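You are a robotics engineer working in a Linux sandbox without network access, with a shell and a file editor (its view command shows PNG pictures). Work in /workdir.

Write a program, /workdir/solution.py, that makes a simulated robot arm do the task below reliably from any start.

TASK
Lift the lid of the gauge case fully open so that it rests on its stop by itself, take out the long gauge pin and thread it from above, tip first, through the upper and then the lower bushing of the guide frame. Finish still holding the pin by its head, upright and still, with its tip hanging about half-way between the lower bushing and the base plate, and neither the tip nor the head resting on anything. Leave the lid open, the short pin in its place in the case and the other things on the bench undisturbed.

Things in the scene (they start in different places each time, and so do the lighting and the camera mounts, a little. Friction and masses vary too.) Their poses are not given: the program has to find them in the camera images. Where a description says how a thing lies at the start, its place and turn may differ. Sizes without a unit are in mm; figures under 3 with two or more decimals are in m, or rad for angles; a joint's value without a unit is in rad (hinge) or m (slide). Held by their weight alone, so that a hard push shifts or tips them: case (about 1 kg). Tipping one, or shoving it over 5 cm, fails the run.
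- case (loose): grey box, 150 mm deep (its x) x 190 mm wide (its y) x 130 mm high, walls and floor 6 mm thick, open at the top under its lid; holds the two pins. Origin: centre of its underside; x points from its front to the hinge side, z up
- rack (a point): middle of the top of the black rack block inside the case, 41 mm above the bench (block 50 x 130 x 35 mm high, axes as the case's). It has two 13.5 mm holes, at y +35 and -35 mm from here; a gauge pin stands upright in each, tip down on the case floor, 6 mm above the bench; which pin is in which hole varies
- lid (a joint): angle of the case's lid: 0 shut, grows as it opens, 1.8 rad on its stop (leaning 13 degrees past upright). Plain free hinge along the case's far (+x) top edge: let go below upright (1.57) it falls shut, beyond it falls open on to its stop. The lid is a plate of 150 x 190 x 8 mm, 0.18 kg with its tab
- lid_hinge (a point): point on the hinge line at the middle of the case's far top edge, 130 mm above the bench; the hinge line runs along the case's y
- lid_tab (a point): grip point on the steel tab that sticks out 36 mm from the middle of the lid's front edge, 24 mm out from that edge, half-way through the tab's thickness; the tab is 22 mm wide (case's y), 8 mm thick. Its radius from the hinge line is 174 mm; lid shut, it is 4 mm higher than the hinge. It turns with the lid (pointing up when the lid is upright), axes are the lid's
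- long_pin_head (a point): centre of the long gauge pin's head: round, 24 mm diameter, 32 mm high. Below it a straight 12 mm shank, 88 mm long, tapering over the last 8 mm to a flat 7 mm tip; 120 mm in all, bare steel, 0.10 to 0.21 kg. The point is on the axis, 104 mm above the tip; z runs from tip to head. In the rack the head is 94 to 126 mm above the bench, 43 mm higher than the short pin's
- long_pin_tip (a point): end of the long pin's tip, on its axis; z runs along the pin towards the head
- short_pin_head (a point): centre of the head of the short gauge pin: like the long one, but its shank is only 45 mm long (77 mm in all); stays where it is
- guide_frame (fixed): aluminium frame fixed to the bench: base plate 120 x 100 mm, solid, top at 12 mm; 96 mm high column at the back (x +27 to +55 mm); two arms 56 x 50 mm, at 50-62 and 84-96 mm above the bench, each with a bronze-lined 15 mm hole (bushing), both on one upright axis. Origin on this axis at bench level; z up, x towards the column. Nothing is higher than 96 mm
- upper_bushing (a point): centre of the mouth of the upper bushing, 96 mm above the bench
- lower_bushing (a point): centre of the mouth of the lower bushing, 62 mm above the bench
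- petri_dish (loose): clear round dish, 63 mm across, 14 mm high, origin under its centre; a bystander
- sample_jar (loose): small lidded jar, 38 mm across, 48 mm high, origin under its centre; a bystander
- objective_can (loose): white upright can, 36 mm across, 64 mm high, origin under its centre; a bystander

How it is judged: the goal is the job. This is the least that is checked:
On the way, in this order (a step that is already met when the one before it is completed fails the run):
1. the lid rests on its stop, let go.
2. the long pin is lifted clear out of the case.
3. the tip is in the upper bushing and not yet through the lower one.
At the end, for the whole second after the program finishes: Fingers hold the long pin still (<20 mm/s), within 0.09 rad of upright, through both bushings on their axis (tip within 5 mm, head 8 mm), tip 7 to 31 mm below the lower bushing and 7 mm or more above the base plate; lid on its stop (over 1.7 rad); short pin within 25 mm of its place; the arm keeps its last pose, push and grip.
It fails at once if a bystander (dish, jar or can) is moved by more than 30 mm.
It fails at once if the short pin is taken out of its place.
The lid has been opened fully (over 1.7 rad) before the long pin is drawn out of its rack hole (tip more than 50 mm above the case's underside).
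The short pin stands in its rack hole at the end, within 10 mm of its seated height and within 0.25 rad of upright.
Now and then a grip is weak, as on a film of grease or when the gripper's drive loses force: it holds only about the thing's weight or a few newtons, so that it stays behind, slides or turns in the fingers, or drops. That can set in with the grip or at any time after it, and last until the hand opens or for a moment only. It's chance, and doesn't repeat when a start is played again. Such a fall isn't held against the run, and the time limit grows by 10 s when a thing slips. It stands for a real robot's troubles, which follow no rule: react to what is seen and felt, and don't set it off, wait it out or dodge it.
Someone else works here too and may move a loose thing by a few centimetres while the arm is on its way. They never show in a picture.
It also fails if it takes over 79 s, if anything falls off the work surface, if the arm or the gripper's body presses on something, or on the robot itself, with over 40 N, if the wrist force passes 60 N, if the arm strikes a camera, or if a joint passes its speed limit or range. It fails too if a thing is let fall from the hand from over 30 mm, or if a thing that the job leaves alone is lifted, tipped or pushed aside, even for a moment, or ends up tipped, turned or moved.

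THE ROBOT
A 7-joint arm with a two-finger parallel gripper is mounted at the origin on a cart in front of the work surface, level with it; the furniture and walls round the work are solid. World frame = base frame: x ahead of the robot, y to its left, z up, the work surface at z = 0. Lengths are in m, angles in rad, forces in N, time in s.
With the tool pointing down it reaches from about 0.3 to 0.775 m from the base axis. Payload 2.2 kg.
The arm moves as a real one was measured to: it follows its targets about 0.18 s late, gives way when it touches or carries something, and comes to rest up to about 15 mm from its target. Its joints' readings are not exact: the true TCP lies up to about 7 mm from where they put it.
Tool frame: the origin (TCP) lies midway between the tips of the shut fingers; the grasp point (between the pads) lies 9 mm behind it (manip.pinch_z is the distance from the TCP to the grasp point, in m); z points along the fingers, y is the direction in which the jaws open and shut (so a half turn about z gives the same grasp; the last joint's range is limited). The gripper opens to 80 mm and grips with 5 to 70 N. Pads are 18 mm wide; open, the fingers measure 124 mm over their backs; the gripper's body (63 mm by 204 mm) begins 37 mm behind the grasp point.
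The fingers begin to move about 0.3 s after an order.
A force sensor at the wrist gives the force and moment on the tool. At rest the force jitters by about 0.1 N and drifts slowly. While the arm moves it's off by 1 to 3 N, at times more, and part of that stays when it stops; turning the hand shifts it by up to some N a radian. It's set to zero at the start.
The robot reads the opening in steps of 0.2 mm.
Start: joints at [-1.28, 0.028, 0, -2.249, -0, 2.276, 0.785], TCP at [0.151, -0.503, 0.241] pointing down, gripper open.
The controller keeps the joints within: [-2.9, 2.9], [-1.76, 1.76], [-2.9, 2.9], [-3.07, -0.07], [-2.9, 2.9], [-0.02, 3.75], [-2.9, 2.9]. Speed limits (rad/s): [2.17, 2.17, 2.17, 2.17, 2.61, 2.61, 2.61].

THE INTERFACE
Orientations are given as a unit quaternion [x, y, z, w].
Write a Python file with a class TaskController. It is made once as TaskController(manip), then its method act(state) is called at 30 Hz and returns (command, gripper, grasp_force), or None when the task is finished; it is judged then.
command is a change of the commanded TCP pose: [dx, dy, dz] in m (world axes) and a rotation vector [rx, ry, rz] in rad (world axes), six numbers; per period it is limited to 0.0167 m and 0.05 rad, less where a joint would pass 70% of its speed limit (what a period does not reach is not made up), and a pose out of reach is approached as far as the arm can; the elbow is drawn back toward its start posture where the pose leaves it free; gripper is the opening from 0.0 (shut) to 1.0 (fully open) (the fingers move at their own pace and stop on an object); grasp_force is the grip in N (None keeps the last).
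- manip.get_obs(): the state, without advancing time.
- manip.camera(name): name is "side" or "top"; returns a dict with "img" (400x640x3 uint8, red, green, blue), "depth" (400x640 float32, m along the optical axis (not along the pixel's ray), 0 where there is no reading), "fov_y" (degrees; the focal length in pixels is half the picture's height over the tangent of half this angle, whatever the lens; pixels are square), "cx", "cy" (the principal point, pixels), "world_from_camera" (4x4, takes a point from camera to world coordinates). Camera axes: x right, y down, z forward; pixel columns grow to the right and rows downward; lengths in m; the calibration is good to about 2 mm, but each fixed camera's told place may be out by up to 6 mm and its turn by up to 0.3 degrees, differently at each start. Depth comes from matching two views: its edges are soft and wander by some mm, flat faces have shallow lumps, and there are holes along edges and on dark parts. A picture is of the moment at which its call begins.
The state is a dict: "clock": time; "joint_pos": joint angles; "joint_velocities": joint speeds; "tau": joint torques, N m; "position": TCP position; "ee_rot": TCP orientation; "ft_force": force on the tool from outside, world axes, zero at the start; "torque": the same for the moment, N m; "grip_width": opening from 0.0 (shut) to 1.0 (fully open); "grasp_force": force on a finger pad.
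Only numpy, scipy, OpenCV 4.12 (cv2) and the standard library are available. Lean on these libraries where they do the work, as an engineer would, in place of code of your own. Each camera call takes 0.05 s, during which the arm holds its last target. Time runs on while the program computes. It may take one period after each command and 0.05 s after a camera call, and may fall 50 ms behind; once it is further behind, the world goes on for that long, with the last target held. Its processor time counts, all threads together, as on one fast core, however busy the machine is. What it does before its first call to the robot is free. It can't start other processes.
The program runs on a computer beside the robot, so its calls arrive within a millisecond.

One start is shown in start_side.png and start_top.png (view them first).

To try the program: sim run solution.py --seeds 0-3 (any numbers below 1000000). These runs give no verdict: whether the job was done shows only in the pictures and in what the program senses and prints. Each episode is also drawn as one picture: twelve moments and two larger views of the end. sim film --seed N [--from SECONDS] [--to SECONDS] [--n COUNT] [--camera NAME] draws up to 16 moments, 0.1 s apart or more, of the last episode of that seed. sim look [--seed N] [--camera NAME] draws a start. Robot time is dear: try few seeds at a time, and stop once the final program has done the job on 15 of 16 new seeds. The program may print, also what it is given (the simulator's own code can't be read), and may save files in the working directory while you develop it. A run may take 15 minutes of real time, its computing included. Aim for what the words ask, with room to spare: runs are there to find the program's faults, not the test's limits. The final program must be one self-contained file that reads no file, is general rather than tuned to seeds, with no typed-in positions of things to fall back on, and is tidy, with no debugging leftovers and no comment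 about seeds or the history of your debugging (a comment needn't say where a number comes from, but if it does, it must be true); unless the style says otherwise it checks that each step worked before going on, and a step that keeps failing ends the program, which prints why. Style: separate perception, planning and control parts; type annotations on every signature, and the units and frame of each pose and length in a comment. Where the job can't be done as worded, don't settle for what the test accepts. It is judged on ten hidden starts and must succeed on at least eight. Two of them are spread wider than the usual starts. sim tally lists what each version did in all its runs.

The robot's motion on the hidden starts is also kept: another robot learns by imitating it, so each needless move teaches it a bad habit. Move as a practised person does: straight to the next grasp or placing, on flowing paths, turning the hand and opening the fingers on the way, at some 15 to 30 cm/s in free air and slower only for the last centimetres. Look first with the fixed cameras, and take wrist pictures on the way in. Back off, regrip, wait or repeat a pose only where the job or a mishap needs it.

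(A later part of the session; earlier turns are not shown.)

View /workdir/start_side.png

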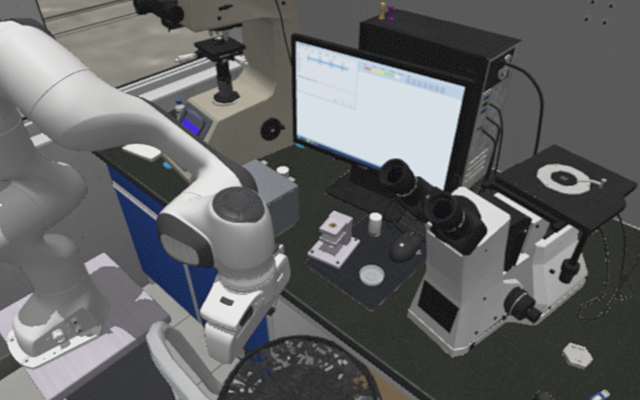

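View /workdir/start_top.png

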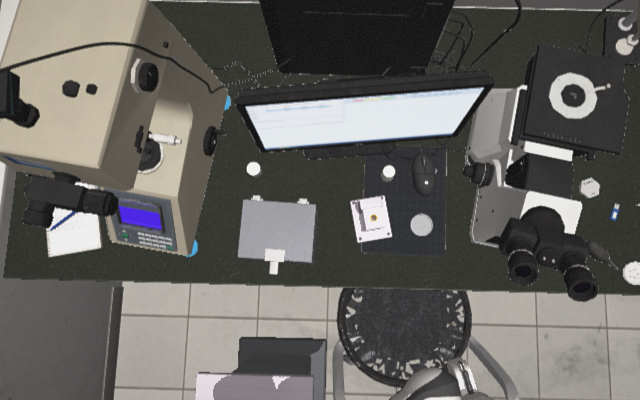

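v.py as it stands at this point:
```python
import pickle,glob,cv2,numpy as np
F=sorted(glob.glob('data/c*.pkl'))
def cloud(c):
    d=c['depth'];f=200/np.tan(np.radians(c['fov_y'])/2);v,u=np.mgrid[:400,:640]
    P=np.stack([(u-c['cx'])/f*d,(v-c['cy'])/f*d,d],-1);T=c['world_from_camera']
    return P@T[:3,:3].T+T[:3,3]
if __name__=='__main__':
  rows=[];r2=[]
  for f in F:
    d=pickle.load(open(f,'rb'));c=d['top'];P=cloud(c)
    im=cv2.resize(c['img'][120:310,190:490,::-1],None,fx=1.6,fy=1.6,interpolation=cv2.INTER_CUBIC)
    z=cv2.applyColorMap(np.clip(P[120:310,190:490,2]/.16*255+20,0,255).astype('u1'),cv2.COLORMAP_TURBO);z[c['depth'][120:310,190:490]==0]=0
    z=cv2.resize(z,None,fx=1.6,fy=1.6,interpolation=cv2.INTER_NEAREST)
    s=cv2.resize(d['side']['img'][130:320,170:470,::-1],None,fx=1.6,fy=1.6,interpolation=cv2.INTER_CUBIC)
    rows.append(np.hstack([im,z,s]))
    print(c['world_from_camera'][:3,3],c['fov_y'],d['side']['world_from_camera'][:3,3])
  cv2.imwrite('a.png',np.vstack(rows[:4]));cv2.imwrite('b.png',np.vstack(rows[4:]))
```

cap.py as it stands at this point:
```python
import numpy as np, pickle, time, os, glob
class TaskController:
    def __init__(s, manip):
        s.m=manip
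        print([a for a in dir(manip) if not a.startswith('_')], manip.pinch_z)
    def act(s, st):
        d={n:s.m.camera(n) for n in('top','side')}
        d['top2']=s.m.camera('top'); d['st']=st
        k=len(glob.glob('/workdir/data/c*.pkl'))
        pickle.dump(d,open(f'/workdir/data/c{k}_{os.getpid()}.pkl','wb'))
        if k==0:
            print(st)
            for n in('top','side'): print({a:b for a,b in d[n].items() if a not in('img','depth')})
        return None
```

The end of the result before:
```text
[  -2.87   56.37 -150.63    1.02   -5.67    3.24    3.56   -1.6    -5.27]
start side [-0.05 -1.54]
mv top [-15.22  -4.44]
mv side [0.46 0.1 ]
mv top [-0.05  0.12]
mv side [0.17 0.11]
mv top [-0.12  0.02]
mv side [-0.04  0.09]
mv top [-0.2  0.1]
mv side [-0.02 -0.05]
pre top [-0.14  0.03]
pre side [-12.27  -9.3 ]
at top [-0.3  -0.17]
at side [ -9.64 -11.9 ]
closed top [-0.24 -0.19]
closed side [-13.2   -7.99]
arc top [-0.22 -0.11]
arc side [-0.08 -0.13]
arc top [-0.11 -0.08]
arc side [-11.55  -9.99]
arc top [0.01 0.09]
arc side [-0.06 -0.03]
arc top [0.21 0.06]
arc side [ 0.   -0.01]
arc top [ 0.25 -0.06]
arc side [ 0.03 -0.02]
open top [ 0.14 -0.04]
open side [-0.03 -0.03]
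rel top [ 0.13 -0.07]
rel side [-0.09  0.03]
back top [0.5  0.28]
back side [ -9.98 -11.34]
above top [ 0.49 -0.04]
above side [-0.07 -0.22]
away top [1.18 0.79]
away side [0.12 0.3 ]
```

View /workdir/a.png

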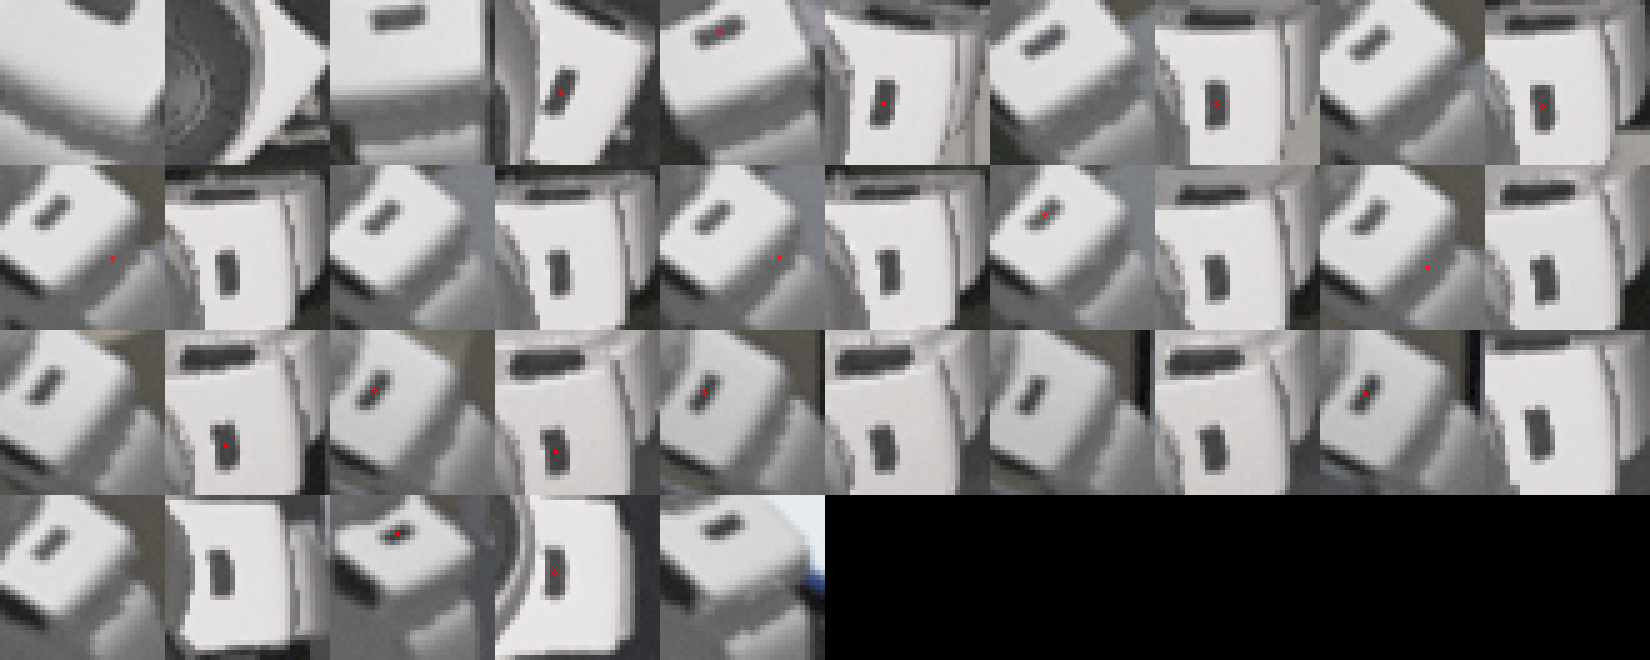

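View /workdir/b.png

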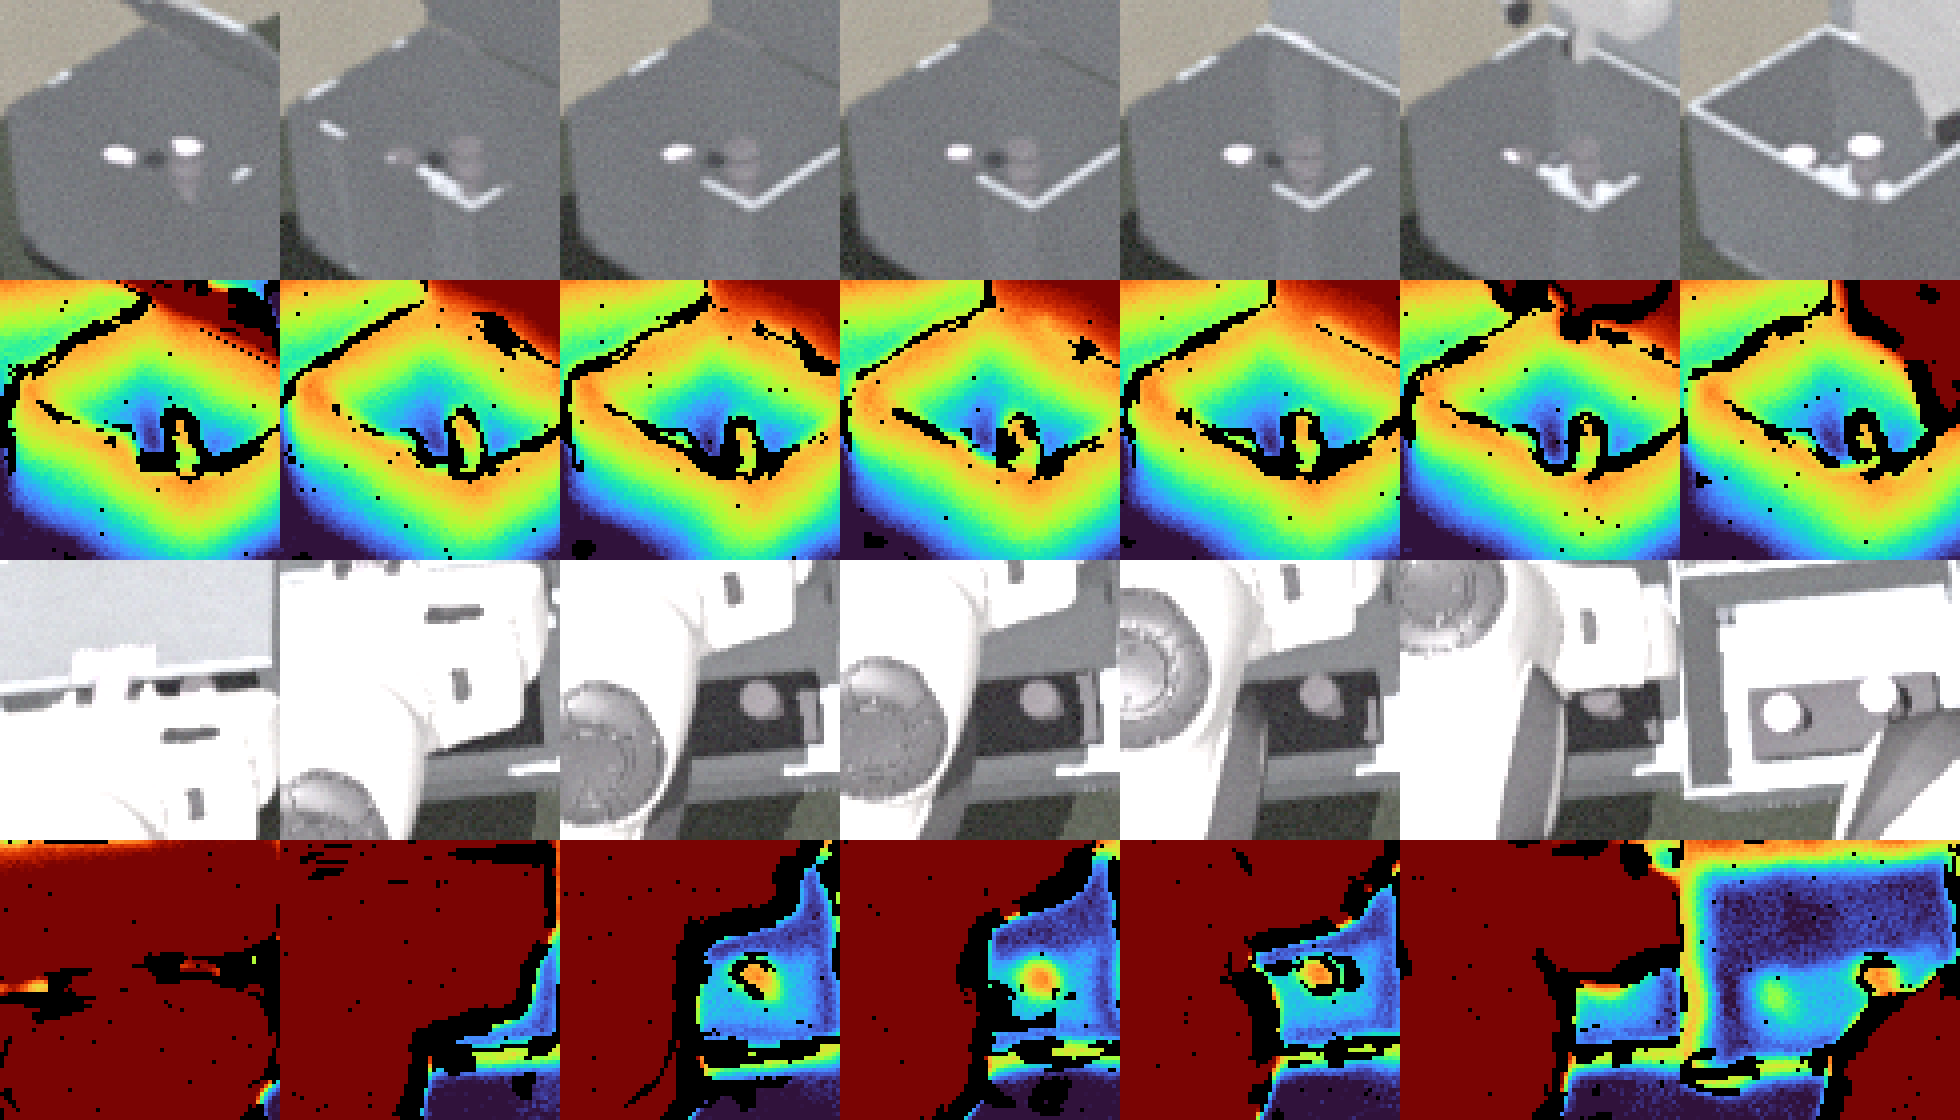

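```bash
cd /workdir; cat > per.py <<'E'
from __future__ import annotations
from dataclasses import dataclass
import cv2, numpy as np
from scipy.optimize import least_squares
from scipy.spatial.transform import Rotation
Array=np.ndarray
UP=np.array([0,0,1.])
class View:
    def __init__(self, shot, state, shift=np.zeros(3)):
        self.rgb=shot["img"].astype(np.float32); self.depth=shot["depth"]
        self.focal=self.depth.shape[0]/2/np.tan(np.radians(shot["fov_y"])/2)
        self.centre=np.array([shot["cx"],shot["cy"]]); T=np.asarray(shot["world_from_camera"])
        self.axes=T[:3,:3]; self.origin=T[:3,3]+shift; self.state=state
    def project(self,p):
        q=(p-self.origin)@self.axes; return q[...,:2]/q[...,2:]*self.focal+self.centre
    def ray(self,uv):
        xy=(uv-self.centre)/self.focal
        return np.concatenate([xy,np.ones_like(xy[...,:1])],-1)@self.axes.T
    def at_height(self,uv,z):
        r=self.ray(uv); return self.origin+r*((z-self.origin[2])/r[...,2:])
    def sample(self,im,p):
        uv=self.project(p).astype(np.float32)
        o=cv2.remap(im,uv.reshape(-1,uv.shape[-2],2),None,cv2.INTER_LINEAR,borderMode=cv2.BORDER_REPLICATE)
        return o.reshape(uv.shape[:-1]+im.shape[2:])
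E
cat > v6.py <<'E'
from v import *
from per import *
from scipy.signal import lfilter
np.set_printoptions(linewidth=250,precision=2,suppress=True)
log,pics=pickle.load(open(glob.glob('data/e1*')[0],'rb'))
t=np.array([l['clock'] for l in log]);cp=np.array([l['cp'] for l in log]);p=np.array([l['position'] for l in log])
tt=np.arange(0,t[-1],1/300);u=cp[np.searchsorted(t,tt,'right')-1]
def sim(x):
    y=u-u[0]
    for tau in x[:2]:
        a=np.exp(-1/300/abs(tau));y=lfilter([1-a],[1,-a],y,axis=0)
    return np.stack([np.interp(t-x[2],tt,y[:,i]) for i in range(3)],1)+u[0]
def res(x):
    e=sim(x)-p; return (e[5:]-e[:-5]).ravel()
x=least_squares(res,[.1,.05,.02]).x;print(x*1e3)
e=(sim(x)-p)*1e3
for i in range(0,len(t),9):print('%.1f'%t[i],e[i],end=' | ')
ims=[]
for f in F:
    d=pickle.load(open(f,'rb'));row=[]
    v=View(d['top'],None);P=cloud(d['top']);ch=(v.rgb[...,0]-v.rgb[...,2])/(v.rgb[...,0]+v.rgb[...,2]+20)
    s=cv2.GaussianBlur(ch,(0,0),2)-cv2.GaussianBlur(ch,(0,0),5);s[(abs(cv2.medianBlur(P[...,2].astype('f4'),5)-.096)>.02)]=0
    j,i=np.unravel_index(s.argmax(),s.shape);b=v.at_height(np.array([i,j]),.096);m=s.max();s[j-12:j+12,i-12:i+12]=0;print(b*1e3,m,s.max())
    for n in('top','side'):
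        w=View(d[n],None);g=np.arange(-.03,.03,.0003);G=b+np.stack([*np.meshgrid(g,g),np.zeros((len(g),)*2)],-1)
        row.append(w.sample(w.rgb,G)[...,::-1])
    ims.append(np.vstack(row))
cv2.imwrite('a.png',np.hstack(ims))
v=View(pics[-2][3],None);g=np.arange(-.12,.12,.0004);yaw=.0776;G=np.array([.574,-.025,0])+np.stack([*np.meshgrid(g,g),np.zeros((len(g),)*2)],-1)@Rotation.from_euler('z',yaw).as_matrix().T
cv2.imwrite('b.png',np.hstack([View(pics[0][3],None).sample(View(pics[0][3],None).rgb,G+UP*.138)]+[v.sample(v.rgb,G+UP*z) for z in(.128,.083)])[...,::-1])
E
python3 v6.py
```

View /workdir/a.png

View /workdir/b.png

```text
[58.94 58.96 91.04]
0.0 [ 0.01  0.01 -0.  ] | 0.4 [ 0.32  0.58 -0.08] | 0.7 [-1.14  5.96  1.1 ] | 1.0 [-5.72  9.26  3.25] | 1.3 [-12.55   7.3    2.89] | 1.7 [-14.24   1.3    2.27] | 2.0 [-9.22  0.61  0.77] | 2.4 [-1.41 -2.21 -5.21] | 2.8 [ 7.17 -1.45 -1.59] | 3.2 [ 6.66 -2.02 -0.78] | 3.5 [ 6.29 -2.58 -0.66] | 3.8 [ 6.19 -1.55 -0.8 ] | 4.1 [ 6.   -1.26 -0.81] | 4.5 [ 5.83 -0.93 -0.76] | 4.8 [ 6.94 -0.95 -2.25] | 5.1 [ 9.27 -2.14 -4.76] | 5.4 [ 8.38 -0.87 -0.98] | 5.7 [ 5.94 -3.05  0.29] | 6.0 [ 5.59 -2.92 -0.1 ] | 6.4 [ 5.52 -2.78 -0.21] | 6.7 [ 5.45 -2.73 -0.32] | 7.0 [ 5.41 -2.2  -0.39] | 7.3 [ 5.35 -2.19 -0.39] | 7.7 [ 5.25 -2.19 -0.16] | 8.0 [ 5.55 -2.19  6.63] | 8.4 [ 2.4  -2.32 12.4 ] | 8.7 [ 3.13 -1.92 12.5 ] | 9.1 [ 5.42 -1.72 10.58] | 9.4 [ 5.22 -1.37  8.62] | 9.8 [ 8.62 -1.27  5.58] | 10.1 [10.48 -1.33  4.07] | 10.4 [12.26 -1.5   1.37] | 10.8 [11.35 -1.9  -1.35] | 11.1 [10.91 -2.14 -2.99] | 11.5 [ 8.42 -2.57 -3.56] | 11.8 [ 7.45 -2.77 -3.5 ] | 12.1 [ 7.22 -2.8  -3.46] | 12.5 [ 7.08 -2.82 -3.43] | 12.8 [ 7.16 -1.63 -0.09] | 13.1 [ 7.  -1.1  1.6] | 13.5 [ 5.23 -1.84  1.66] | 13.8 [-3.3  -0.84 10.14] | 14.1 [-5.89 -0.85  2.6 ] | 14.5 [-6.04 -0.73  0.67] | 14.8 [-2.77 -0.94 -1.33] | 15.1 [ 1.67 -1.39 -0.7 ] | 15.4 [ 5.37 -1.9   3.  ] | 15.7 [ 4.23 -2.01  1.45] | 16.0 [ 3.41 -1.87  0.05] | 16.4 [ 3.43 -1.81  0.07] | 16.7 [ 1.8  -2.51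  1.7 ] | 17.0 [-6.79 -2.19  5.68] | 17.3 [-9.61  7.62  2.05] | 17.6 [-3.46  7.37  2.4 ] | 17.9 [-1.82  1.07  4.46] | 18.2 [-2.67 -1.33  4.87] | [ 557.57 -159.03   96.  ] 0.09014029 0.056023676
[ 596.21 -295.72   96.  ] 0.100597374 0.056004286
[476.5  183.31  96.  ] 0.07610407 0.07236035
[ 619.63 -235.65   96.  ] 0.111573875 0.0681826
[ 527.14 -352.77   96.  ] 0.09489688 0.080627754
[ 483.45 -264.76   96.  ] 0.07082688 0.06456477
[530.79 315.65  96.  ] 0.08713135 0.06519122
[ 527.98 -305.61   96.  ] 0.07839346 0.06333569
[ WARN:0@3.132] global loadsave.cpp:1063 imwrite_ Unsupported depth image for selected encoder is fallbacked to CV_8U.
```

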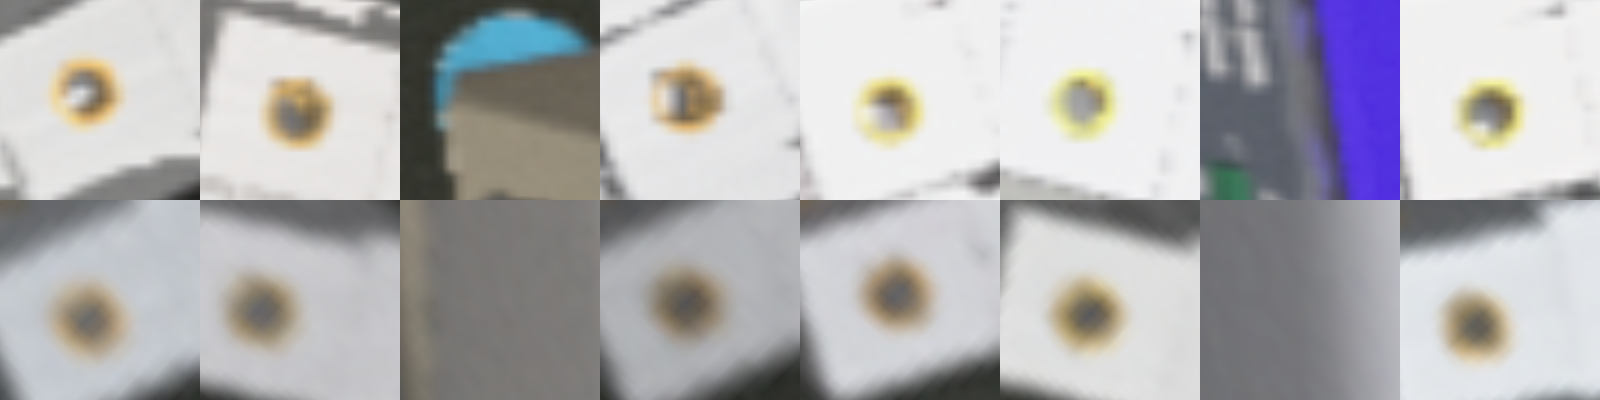

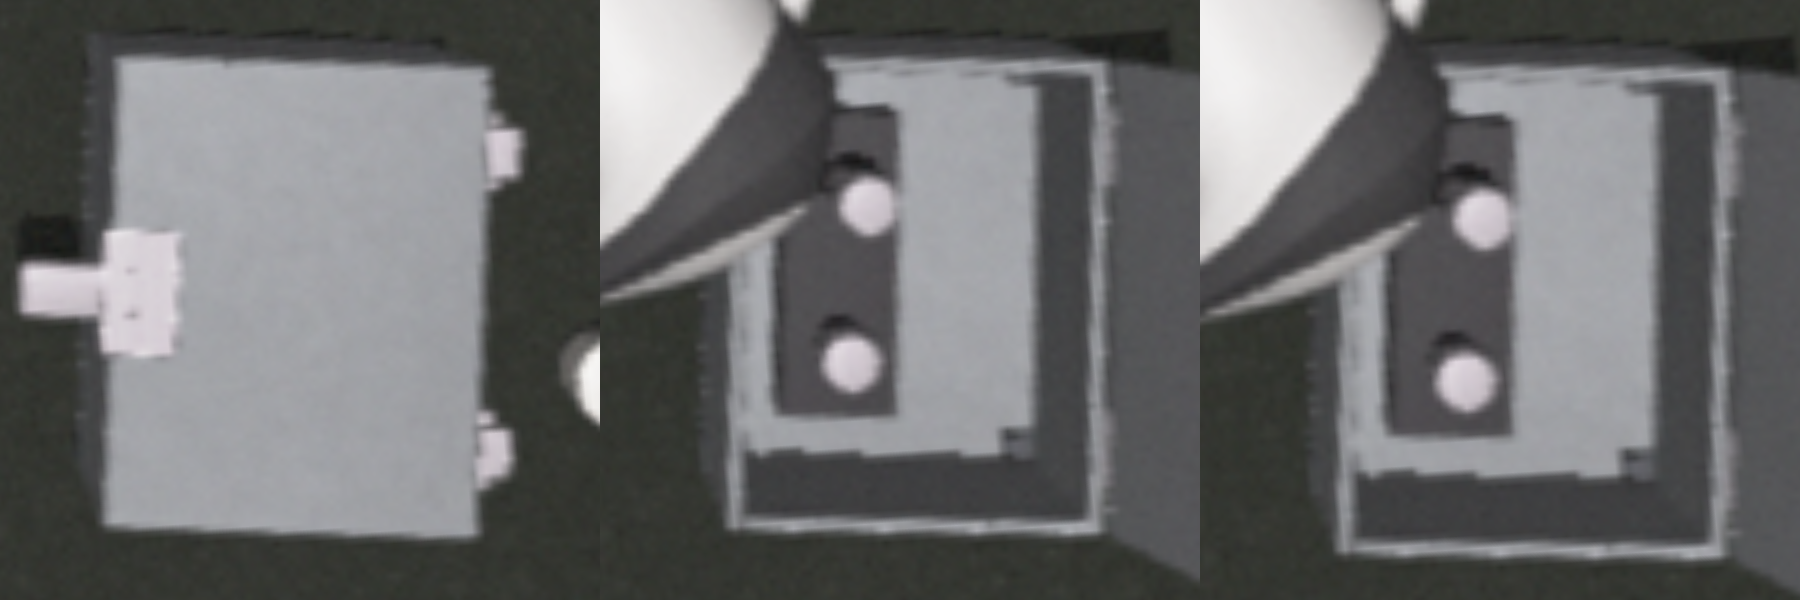

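```bash
cd /workdir; cat > solution.py <<'E'
"""Open the gauge case, take out the long pin and thread it through both bushings.

Lengths are in m, angles in rad, forces in N and times in s.

Frames
  world  the robot's base frame, as the top camera sees it.
  robot  the same frame, as the joint readings give it; a few mm off the world frame.
  case   origin under the case's centre, x towards the hinge, z up.
  hand   the tool's axes (z along the fingers, y along the jaws), origin at the grasp point.

A case pose is [x, y, yaw] in the world frame.  A hand pose is [x, y, z, yaw, tilt]: the
grasp point, the turn about the vertical, and the forward swing of the fingers about the
jaw axis (0 is straight down).
"""
from __future__ import annotations

from collections import deque
from dataclasses import dataclass
from typing import Any, Callable, Generator, Optional

import cv2
import numpy as np
from scipy.optimize import least_squares
from scipy.spatial.transform import Rotation

Array = np.ndarray
State = dict[str, Any]
Steps = Generator[None, None, Any]  # a routine that yields once per control period

cv2.setNumThreads(1)

UP = np.array([0.0, 0.0, 1.0])

# Sizes of the things, m; heights are above the bench.
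CASE_HALF = np.array([0.075, 0.095])  # along the case's x and y
RIM_Z = 0.130
LID_TOP_Z = 0.138
LID_LENGTH = 0.150
LID_STOP = 1.8  # rad
TAB_RADIUS = 0.174  # hinge line to grip point
TAB_RISE = 0.004  # grip point above the hinge, lid shut
TAB_WIDTH = 0.022
HOLE_Y = 0.035  # rack holes, either side of the case's middle
HEAD_RADIUS = 0.012
HEAD_HALF = 0.016  # half the head's height
HEAD_Z = 0.110  # centre of the long pin's head in the rack
SHANK_RADIUS = 0.006
HEAD_TO_TIP = 0.104
BUSHING_Z = 0.096
BUSHING_RING = 0.0105  # outer radius of the bronze lining
LOWER_ARM_Z = 0.050  # underside of the lower bushing
PLATE_Z = 0.012

# The hand, m in the hand frame.
JAW_SPAN = 0.080
BODY_CENTRE = np.array([0.0, 0.0, -0.075])
BODY_HALF = np.array([0.032, 0.102, 0.038])
SLOT = np.array([-0.0015, 0.0564, -0.1418])  # dark slot in the wrist's white bracket


class Failure(Exception):
    """A step that cannot be completed; the message says why."""


def turn(yaw: float) -> Array:
    """Rotation matrix for a turn about the vertical."""
    c, s = np.cos(yaw), np.sin(yaw)
    return np.array([[c, -s, 0.0], [s, c, 0.0], [0.0, 0.0, 1.0]])


def from_case(case: Array, points: Array) -> Array:
    """Case-frame points (..., 3) in the world frame."""
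    return points @ turn(case[2]).T + [case[0], case[1], 0.0]


def to_case(case: Array, points: Array) -> Array:
    """World points (..., 3) in the case frame."""
    return (points - [case[0], case[1], 0.0]) @ turn(case[2])


def on_lid(angle: float, radius: Array | float, y: Array | float, rise: float) -> Array:
    """Case-frame place of lid points `radius` from the hinge and `rise` above its underside."""
    c, s = np.cos(angle), np.sin(angle)
    parts = CASE_HALF[0] - radius * c + rise * s, y, RIM_Z + radius * s + rise * c
    return np.stack(np.broadcast_arrays(*parts), axis=-1)


def hand_rotation(pose: Array) -> Rotation:
    """Orientation of the tool for a hand pose."""
    return Rotation.from_euler("ZYX", [pose[3], -pose[4], np.pi])


def unit(vectors: Array) -> Array:
    """Vectors (..., n) scaled to length one."""
    return vectors / np.linalg.norm(vectors, axis=-1, keepdims=True)


# --------------------------------------------------------------------------------------
# Perception
# --------------------------------------------------------------------------------------

@dataclass
class Hand:
    """The hand as the joint readings give it."""

    point: Array  # grasp point, m, robot frame
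    axes: Array  # 3x3, hand frame to robot frame

    @staticmethod
    def read(state: State, pinch: float) -> Hand:
        """`pinch` is the distance from the TCP back to the grasp point, m."""
        axes = Rotation.from_quat(state["ee_rot"]).as_matrix()
        return Hand(np.asarray(state["position"]) - pinch * axes[:, 2], axes)


class View:
    """One picture with its geometry.  Points are in m in the world frame."""

    def __init__(self, shot: dict[str, Any], hand: Hand, shift: Array) -> None:
        """`shift` (m, world) corrects the camera's told place."""
        pose = np.asarray(shot["world_from_camera"])
        self.rgb = shot["img"].astype(np.float32)
        self.grey = cv2.cvtColor(self.rgb, cv2.COLOR_RGB2GRAY)
        self.depth = shot["depth"]
        self.focal = self.depth.shape[0] / 2 / np.tan(np.radians(shot["fov_y"]) / 2)
        self.centre = np.array([shot["cx"], shot["cy"]])
        self.axes = pose[:3, :3]
        self.origin = pose[:3, 3] + shift
        self.hand = hand

    def project(self, points: Array) -> Array:
        """Pixels (column, row) of points."""
        local = (points - self.origin) @ self.axes
        return local[..., :2] / local[..., 2:] * self.focal + self.centre

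    def ray(self, pixels: Array) -> Array:
        """World directions through pixels, scaled to unit depth."""
        slope = (pixels - self.centre) / self.focal
        return slope @ self.axes[:, :2].T + self.axes[:, 2]

    def at_height(self, pixel: Array, z: float) -> Array:
        """The point of a pixel's ray that lies at height z."""
        ray = self.ray(pixel)
        return self.origin + ray * (z - self.origin[2]) / ray[2]

    def sample(self, image: Array, points: Array) -> Array:
        """Image values at a (rows, columns, 3) grid of points."""
        pixels = self.project(points).astype(np.float32)
        return cv2.remap(image, pixels, None, cv2.INTER_LINEAR, borderMode=cv2.BORDER_REPLICATE)

    def cloud(self, around: Optional[Array] = None, reach: float = 0.0, step: int = 1) -> Array:
        """Points (n, 3) from depth, without those smeared across edges.

        With `around`, only the part of the picture within `reach` (m) of that point.
        """
        low, high = np.zeros(2, int), np.array(self.depth.shape[::-1])
        if around is not None:
            half = reach * self.focal / np.linalg.norm(around - self.origin)
            pixel = self.project(around)
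            low = np.clip(pixel - half, 0, high - 1).astype(int)
            high = np.clip(pixel + half, low + 1, high).astype(int)
        depth = self.depth[low[1]:high[1], low[0]:high[0]]
        box = np.ones((3, 3), np.uint8)
        span = cv2.dilate(depth, box) - cv2.erode(np.where(depth > 0, depth, np.inf), box)
        rows, columns = np.nonzero(((depth > 0) & (span < 0.05))[::step, ::step])
        rays = self.ray(np.column_stack([columns, rows]) * step + low)
        return self.origin + rays * depth[rows * step, columns * step, None]


def edge_offsets(view: View, image: Array, points: Array, normals: Array,
                 reach: float) -> tuple[Array, Array]:
    """Distance (m) along each normal to the steepest fall of `image`, and the fall per mm."""
    along = np.arange(-reach, reach + 1e-6, 0.0005)
    profiles = view.sample(image, points[:, None] + normals[:, None] * along[:, None])
    fall = -np.gradient(cv2.GaussianBlur(profiles, (0, 1), 2.5), 0.5, axis=1)
    return along[fall.argmax(axis=1)], fall.max(axis=1)


def case_sides(sides: list[tuple[int, int]], z: float) -> tuple[Array, Array]:
    """Case-frame points at height z along the sides with these outward normals, and the normals."""
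    points, normals = [], []
    for nx, ny in sides:
        spread = np.linspace(-0.9, 0.9, 36)[:, None] * [ny, nx]
        points.append(np.column_stack([(spread + [nx, ny]) * CASE_HALF, np.full(36, z)]))
        normals.append(np.tile([nx, ny, 0.0], (36, 1)))
    return np.vstack(points), np.vstack(normals)


def fit_outline(view: View, case: Array, sides: list[tuple[int, int]], z: float) -> Optional[Array]:
    """Refine a case pose on its edges at height z, which are brighter than what lies beyond."""
    points, normals = case_sides(sides, z)
    slopes = np.column_stack([normals[:, :2], np.cross(points, normals)[:, 2]])
    for reach in (0.014, 0.006):
        offsets, fall = edge_offsets(view, view.grey, from_case(case, points),
                                     normals @ turn(case[2]).T, reach)
        seen = fall > 0.7
        step = least_squares(lambda x: (slopes @ x - offsets) * seen, np.zeros(3),
                             jac=lambda x: slopes * seen[:, None], loss="cauchy",
                             f_scale=reach / 7, x_scale=[1, 1, 12], max_nfev=15).x
        case = case + turn(case[2]) @ step
    agrees = seen & (np.abs(slopes @ step - offsets) < 0.002)
    support = [agrees[normals[:, axis] != 0].mean() for axis in (0, 1)]
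    return case if min(support) > 0.3 else None


def match_plan(points: Array, template: Array, cell: float, centre: Array, reach: float,
               yaws: Array) -> tuple[Array, float]:
    """The case pose within `reach` (m) of `centre` (x, y) that lays a plan template best on points.

    The template is centred on the case, with square cells of `cell` m.  Also returns the
    share of the best possible score that was reached.
    """
    margin = round(reach / cell)
    shape = np.array(template.shape) + 2 * margin
    best, best_score = np.zeros(3), -np.inf
    for yaw in yaws:
        guess = np.array([*centre, yaw])
        cells = np.rint(to_case(guess, points)[:, :2] / cell + (shape - 1) / 2).astype(int)
        cells = cells[((cells >= 0) & (cells < shape)).all(axis=1)]
        plan = np.zeros(shape, np.float32)
        plan[cells[:, 0], cells[:, 1]] = 1.0
        _, score, _, (j, i) = cv2.minMaxLoc(cv2.matchTemplate(plan, template, cv2.TM_CCORR))
        if score > best_score:
            best_score = score
            best = guess + turn(yaw) @ [(i - margin) * cell, (j - margin) * cell, 0.0]
    return best, best_score / template.clip(0).sum()


def plan_distances(cell: float) -> tuple[Array, Array]:
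    """For a plan grid centred on the case: each cell's x and y, m in the case frame."""
    nx, ny = np.ceil((CASE_HALF + 0.02) / cell).astype(int)
    return np.meshgrid(np.arange(-nx, nx + 1) * cell, np.arange(-ny, ny + 1) * cell, indexing="ij")


def find_shut_case(top: View, guess: Optional[Array]) -> Optional[Array]:
    """Case pose from its shut lid, anywhere in view or within a few cm of `guess`."""
    cell = 0.005
    x, y = plan_distances(cell)
    template = np.where((abs(x) <= CASE_HALF[0]) & (abs(y) <= CASE_HALF[1]), 1.0, -1.0)
    if guess is None:
        points, yaws = top.cloud(), np.arange(-0.8, 0.81, 0.08)
        centre, reach = top.at_height(top.centre, LID_TOP_Z)[:2], 0.5
    else:
        points, yaws = top.cloud(np.r_[guess[:2], LID_TOP_Z], 0.2), guess[2] + np.arange(-4, 5) * 0.08
        centre, reach = guess[:2], 0.08
    level = points[abs(points[:, 2] - LID_TOP_Z) < 0.022]
    case, score = match_plan(level, template.astype(np.float32), cell, centre, reach, yaws)
    if score < 0.55:
        return None
    return fit_outline(top, case, [(1, 0), (-1, 0), (0, 1), (0, -1)], LID_TOP_Z)


def find_case_walls(side: View, guess: Array) -> Optional[Array]:
    """Case pose, within a few cm of `guess`, from the two walls that face the side camera."""
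    cell = 0.004
    facing = np.sign(to_case(guess, side.origin)[:2]).astype(int)
    x, y = plan_distances(cell)
    beyond = np.maximum(x * facing[0] - CASE_HALF[0], y * facing[1] - CASE_HALF[1])
    inside = (x * facing[0] > -CASE_HALF[0]) & (y * facing[1] > -CASE_HALF[1])
    template = (np.exp(-(beyond / 0.006) ** 2) * inside).astype(np.float32)
    points = side.cloud(np.r_[guess[:2], RIM_Z / 2], 0.18)
    walls = points[(points[:, 2] > 0.025) & (points[:, 2] < RIM_Z - 0.025)]
    case, score = match_plan(walls, template, cell, guess[:2], 0.06, guess[2] + np.arange(-5, 6) * 0.06)
    if score < 0.4:
        return None
    return fit_outline(side, case, [(facing[0], 0), (0, facing[1])], 0.0)


def ring_kernel(inner: float, outer: float) -> Array:
    """Mask of an annulus, radii in pixels."""
    span = np.arange(-int(outer), int(outer) + 1)
    radius = np.hypot(*np.meshgrid(span, span))
    return ((radius >= inner) & (radius <= outer)).astype(np.uint8)


def find_bushing(view: View, centre: Array, reach: float) -> Optional[Array]:
    """Centre of the upper bushing's mouth: a bronze ring on bare metal within `reach` of `centre`."""
    cell = 0.002
    span = np.arange(-reach, reach, cell)
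    grid = np.stack(np.broadcast_arrays(centre[0] + span[:, None], centre[1] + span, BUSHING_Z), -1)
    red, green, blue = cv2.split(view.sample(view.rgb, grid))
    yellow = (red + green - 2 * blue) / (red + green + 2 * blue + 40)
    ring = ring_kernel(0.006 / cell, BUSHING_RING / cell).astype(np.float32)
    surround = ring_kernel(0.015 / cell, 0.019 / cell)
    score = cv2.filter2D(yellow, -1, ring / ring.sum()) - cv2.dilate(abs(cv2.blur(yellow, (3, 3))), surround)
    depth_error = view.sample(view.depth, grid) - (grid - view.origin) @ view.axes[:, 2]
    level = cv2.filter2D((abs(depth_error) < 0.03).astype(np.float32), -1, surround / surround.sum())
    score[level < 0.5] = 0.0
    if score.max() < 0.015:
        return None
    mouth = grid[np.unravel_index(score.argmax(), score.shape)]
    angles = np.linspace(0, 2 * np.pi, 48, endpoint=False)
    radial = np.column_stack([np.cos(angles), np.sin(angles), 0 * angles])
    slopes = np.column_stack([radial[:, :2], np.ones(len(angles))])
    lack_of_blue = -view.rgb[..., 2]
    for _ in range(3):
        offsets, _ = edge_offsets(view, lack_of_blue, mouth + BUSHING_RING * radial, radial, 0.005)
        step = least_squares(lambda x: slopes @ x - offsets, np.zeros(3), jac=lambda x: slopes,
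                             loss="soft_l1", f_scale=0.0007, max_nfev=10).x
        mouth = mouth + [step[0], step[1], 0.0]
    return mouth


def find_slot(view: View, expected: Array) -> Optional[Array]:
    """Pixel of the dark slot on the wrist near the point `expected`, if all of it is in sight."""
    half = 18
    corner = np.rint(view.project(expected)).astype(int) - half
    if corner.min() < 0:
        return None
    patch = view.grey[corner[1]:corner[1] + 2 * half + 1, corner[0]:corner[0] + 2 * half + 1]
    if patch.shape != (2 * half + 1,) * 2:
        return None
    white = cv2.morphologyEx(patch, cv2.MORPH_CLOSE, np.ones((9, 9), np.uint8))
    count, labels, stats, centres = cv2.connectedComponentsWithStats((patch < 0.68 * white).astype(np.uint8))
    pixel_size = np.linalg.norm(expected - view.origin) / view.focal  # m
    for label in sorted(range(1, count), key=lambda k: np.linalg.norm(centres[k] - half)):
        area = stats[label, cv2.CC_STAT_AREA] * pixel_size ** 2  # m^2
        if not 0.6e-4 < area < 3.2e-4 or np.linalg.norm(centres[label] - half) * pixel_size > 0.025:
            continue
        blob = cv2.dilate((labels == label).astype(np.uint8), np.ones((3, 3), np.uint8))
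        border = patch[cv2.dilate(blob, ring_kernel(0, 1)) > blob]
        if np.percentile(border, 5) > 0.8 * np.median(border):
            moments = cv2.moments(blob * (0.95 * np.median(border) - patch).clip(0))
            return corner + np.array([moments["m10"], moments["m01"]]) / moments["m00"]
    return None


def lid_is_at(side: View, case: Array, angle: float) -> bool:
    """Whether depth shows the lid's lower half at this angle."""
    radius, y = np.meshgrid(np.linspace(0.04, 0.11, 8), np.linspace(-0.07, 0.07, 15))
    points = from_case(case, on_lid(angle, radius, y, 0.004))
    error = side.sample(side.depth, points) - (points - side.origin) @ side.axes[:, 2]
    return bool((abs(error) < 0.02).mean() > 0.4)


def find_long_head(side: View, case: Array) -> Optional[Array]:
    """Centre of the long pin's head in the case frame: nothing else inside stands so high."""
    points = to_case(case, side.cloud(np.r_[case[:2], HEAD_Z], 0.1))
    high = points[(abs(points[:, :2]) < CASE_HALF - 0.025).all(axis=1) & (abs(points[:, 2] - HEAD_Z - 0.005) < 0.02)]
    by_hole = {y: high[abs(high[:, 1] - y) < 0.022] for y in (-HOLE_Y, HOLE_Y)}
    y = max(by_hole, key=lambda k: len(by_hole[k]))
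    if len(by_hole[y]) < 12 + 2 * len(by_hole[-y]):
        return None
    eye = to_case(case, side.origin)
    sight = by_hole[y].mean(axis=0) - eye
    return np.array([eye[0] + sight[0] * (y - eye[1]) / sight[1], y, HEAD_Z])


class Scene:
    """What is known of the things and of the hand's true place; fed by the two cameras."""

    def __init__(self, manip: Any) -> None:
        self.manip = manip
        self.case: Optional[Array] = None  # case pose
        self.bushing: Optional[Array] = None  # upper bushing's mouth, m, world
        self.fixtures = np.zeros((0, 3))  # tall things round the work, m, world
        self.heads: list[Array] = []  # sightings of the long pin's head, m, case frame
        self.side_shift = np.zeros(3)  # m, brings the side camera into line with the top one
        self.offset = np.zeros(3)  # m, world minus robot frame, at the hand
        self.offset_cov = np.eye(3) * 0.01 ** 2
        self.last_point: Optional[Array] = None  # grasp point at the last sighting, m, robot frame

    def look(self, camera: str) -> View:
        """Take a picture."""
        hand = Hand.read(self.manip.get_obs(), self.manip.pinch_z)
        shift = self.side_shift if camera == "side" else np.zeros(3)
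        return View(self.manip.camera(camera), hand, shift)

    def align_side(self, side: View, error: Array) -> None:
        """Shift the side camera by `error` (x, y in m): a landmark's known less its seen place."""
        shift = np.array([error[0], error[1], 0.0])
        self.side_shift = self.side_shift + shift
        side.origin = side.origin + shift

    def sight_hand(self, view: View) -> bool:
        """Kalman update of the offset from the wrist's slot; it drifts as the hand travels."""
        slot = view.hand.point + view.hand.axes @ SLOT + self.offset
        pixel = find_slot(view, slot)
        if pixel is None:
            return False
        if self.last_point is not None:
            travel = np.linalg.norm(view.hand.point - self.last_point)
            self.offset_cov = self.offset_cov + np.eye(3) * travel * 0.004 ** 2
        self.last_point = view.hand.point
        ray = unit(view.ray(pixel))
        sideways = unit(np.cross(ray, view.axes[:, 1]))
        across = np.array([sideways, np.cross(ray, sideways)])
        cov = self.offset_cov
        gain = cov @ across.T @ np.linalg.inv(across @ cov @ across.T + np.eye(2) * 0.0007 ** 2)
        self.offset = self.offset + gain @ across @ (view.origin - slot)
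        self.offset_cov = cov - gain @ across @ cov
        return True
E
cat > t1.py <<'E'
from solution import *
import pickle,glob,time
np.set_printoptions(linewidth=250,precision=1,suppress=True)
def V(c,st):return View(c,Hand.read(st,.0088),np.zeros(3))
def T(f,*a):
    t=time.process_time();r=f(*a);print(f.__name__,None if r is None else np.array(r)*1e3,'(%dms)'%(1e3*(time.process_time()-t)),end=' ');return r
for f in sorted(glob.glob('data/c*.pkl')):
    d=pickle.load(open(f,'rb'));v=V(d['top'],d['st']);s=V(d['side'],d['st']);v2=V(d['top2'],d['st'])
    c=T(find_shut_case,v,None);T(find_shut_case,v2,c+[.03,-.02,.1]);b=T(find_bushing,v,v.at_height(v.centre,.096),.45);T(find_bushing,v2,b,.04);T(find_bushing,s,b,.04);print()
log,pics=pickle.load(open(glob.glob('data/e1*')[0],'rb'))
sc=Scene(None);c=None
for tag,n,st,sh in pics:
    v=V(sh,st);print(tag,n,end=' ')
    if n=='top':
        r=T(find_shut_case,v,c);c=c if r is None else r
    else:
        r=T(find_case_walls,v,c)
        if r is not None:T(find_long_head,v,r);print(lid_is_at(v,r,1.8),lid_is_at(v,r,0),end=' ')
    print(sc.sight_hand(v),sc.offset*1e3)
E
OMP_NUM_THREADS=1 python3 t1.py
```

```text
find_shut_case [ 553.4   35.3 -165. ] (123ms) find_shut_case [ 553.3   35.3 -166. ] (33ms) find_bushing [ 552.6 -161.4   96. ] (97ms) find_bushing [ 552.6 -161.5   96. ] (13ms) find_bushing [ 554.1 -153.1   96. ] (8ms) 
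find_shut_case [ 575.4  -35.5 -196. ] (106ms) find_shut_case [ 575.5  -35.5 -196.1] (31ms) find_bushing [ 595.3 -292.    96. ] (93ms) find_bushing [ 595.2 -292.    96. ] (9ms) find_bushing [ 584.2 -292.6   96. ] (11ms) 
find_shut_case [516.5  34.8  77.9] (94ms) find_shut_case [516.6  34.8  78.5] (30ms) find_bushing [ 487.7 -253.7   96. ] (79ms) find_bushing [ 487.7 -253.7   96. ] (9ms) find_bushing [ 492.3 -266.5   96. ] (11ms) 
find_shut_case [572.6 -26.2 110.1] (96ms) find_shut_case [572.5 -26.2 109.6] (30ms) find_bushing [ 614.9 -236.1   96. ] (75ms) find_bushing [ 614.9 -236.3   96. ] (10ms) find_bushing [ 615.5 -234.5   96. ] (11ms) 
find_shut_case [ 570.8  -49.3 -170.9] (120ms) find_shut_case [ 570.7  -49.1 -173.3] (29ms) find_bushing [ 523.2 -349.2   96. ] (67ms) find_bushing [ 523.3 -349.3   96. ] (10ms) find_bushing [ 526.1 -354.5   96. ] (10ms) 
find_shut_case [534.9  23.  -51.4] (98ms) find_shut_case [535.   23.  -51.8] (32ms) find_bushing [ 478.3 -263.4   96. ] (109ms) find_bushing [ 478.3 -263.5   96. ] (15ms) find_bushing [ 479.5 -260.2   96. ] (14ms) 
find_shut_case [548.2  19.7 -46.7] (116ms) find_shut_case [548.2  19.7 -48.1] (35ms) find_bushing [ 530.4 -169.    96. ] (84ms) find_bushing [ 530.4 -168.9   96. ] (10ms) find_bushing [ 537.6 -161.1   96. ] (11ms) 
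find_shut_case [538.6 -79.7 103.7] (89ms) find_shut_case [538.6 -79.6 103. ] (29ms) find_bushing [ 524.7 -301.2   96. ] (98ms) find_bushing [ 524.8 -301.2   96. ] (11ms) find_bushing [ 520.2 -297.9   96. ] (14ms) 
start top find_shut_case [572.6 -26.2 110.1] (159ms) False [0. 0. 0.]
start side find_case_walls None (16ms) True [ 0.2 -1.7 -1.1]
mv top find_shut_case [572.6 -26.2 110. ] (24ms) False [ 0.2 -1.7 -1.1]
mv side find_case_walls None (24ms) True [ 1.4 -0.7 -4.4]
mv top find_shut_case [572.6 -26.1 109.5] (28ms) False [ 1.4 -0.7 -4.4]
mv side find_case_walls None (28ms) True [ 2.  -0.6 -5.4]
mv top find_shut_case [572.6 -26.2 109.2] (24ms) True [-0.6 -5.3 -1.5]
mv side find_case_walls [573.8 -25.2 110.8] (24ms) find_long_head None (1ms) False True True [-0.6 -5.4 -2.1]
mv top find_shut_case [572.6 -26.2 110.3] (22ms) True [-0.4 -5.5 -2.1]
mv side find_case_walls [574.4 -25.2 102.3] (31ms) find_long_head [ -0.7 -35.  110. ] (1ms) False True True [-0.4 -5.5 -2.6]
pre top find_shut_case [572.6 -26.2 109.7] (32ms) True [-0.3 -5.5 -2.6]
pre side find_case_walls [574.  -24.9 101.9] (25ms) find_long_head [ -0. -35. 110.] (1ms) False True True [-0.3 -5.5 -2.8]
at top find_shut_case [572.6 -26.2 109.2] (24ms) True [-0.5 -5.7 -2.8]
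at side find_case_walls [574.2 -25.1 110.4] (25ms) find_long_head [  8.2 -35.  110. ] (1ms) False True True [-0.5 -5.7 -2.8]
closed top find_shut_case [572.7 -25.6  97.6] (26ms) True [-0.6 -5.7 -2.8]
closed side find_case_walls [574.1 -24.7  98.9] (25ms) find_long_head [ 13.6 -35.  110. ] (1ms) False True True [-0.7 -5.7 -2.8]
arc top find_shut_case [574.1 -25.3  96.8] (24ms) True [-0.6 -5.6 -2.8]
arc side find_case_walls [576.3 -24.2  95.4] (26ms) find_long_head [  7.1 -35.  110. ] (1ms) False True True [-0.5 -5.7 -2.8]
arc top find_shut_case None (14ms) True [-0.4 -5.5 -2.8]
arc side find_case_walls [579.5 -25.3  89.2] (26ms) find_long_head [-15.5 -35.  110. ] (0ms) False False True [-0.4 -5.5 -3.1]
arc top find_shut_case None (9ms) True [ 0.1 -5.1 -3.1]
arc side find_case_walls [581.4 -25.6 101.4] (23ms) find_long_head None (0ms) False False True [ 0.  -5.1 -3.7]
arc top find_shut_case None (12ms) True [ 0.5 -4.7 -3.7]
arc side find_case_walls [581.  -26.3  79.9] (31ms) find_long_head [-18.9 -35.  110. ] (1ms) False False True [ 0.3 -4.4 -4.5]
arc top find_shut_case None (12ms) True [ 0.7 -4.3 -4.4]
arc side find_case_walls [581.2 -25.6  96.5] (32ms) find_long_head [-19. -35. 110.] (1ms) True False True [ 0.5 -4.2 -4.8]
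open top find_shut_case None (12ms) True [ 0.8 -4.3 -4.7]
open side find_case_walls [581.4 -25.8  92.2] (33ms) find_long_head [-24.1 -35.  110. ] (1ms) True False True [ 0.7 -4.2 -4.8]
rel top find_shut_case None (13ms) True [ 0.8 -4.3 -4.8]
rel side find_case_walls [581.2 -25.9  95.1] (34ms) find_long_head [-24.2 -35.  110. ] (1ms) True False True [ 0.7 -4.2 -4.9]
back top find_shut_case None (13ms) True [ 1.3 -3.9 -4.8]
back side find_case_walls [581.3 -26.8  73. ] (33ms) find_long_head [-20.6 -35.  110. ] (1ms) True False True [ 1.2 -3.8 -4.6]
above top find_shut_case None (13ms) True [ 0.8 -3.7 -4.6]
above side find_case_walls [581.  -26.1  95.8] (32ms) find_long_head [-17.7 -35.  110. ] (1ms) False False True [ 0.8 -3.7 -4.5]
away top find_shut_case None (13ms) True [ 1.9 -3.8 -4.4]
away side find_case_walls [582.6 -24.9  78.6] (29ms) find_long_head [-17. -35. 110.] (1ms) False False True [ 1.3 -3.2 -3.4]
```

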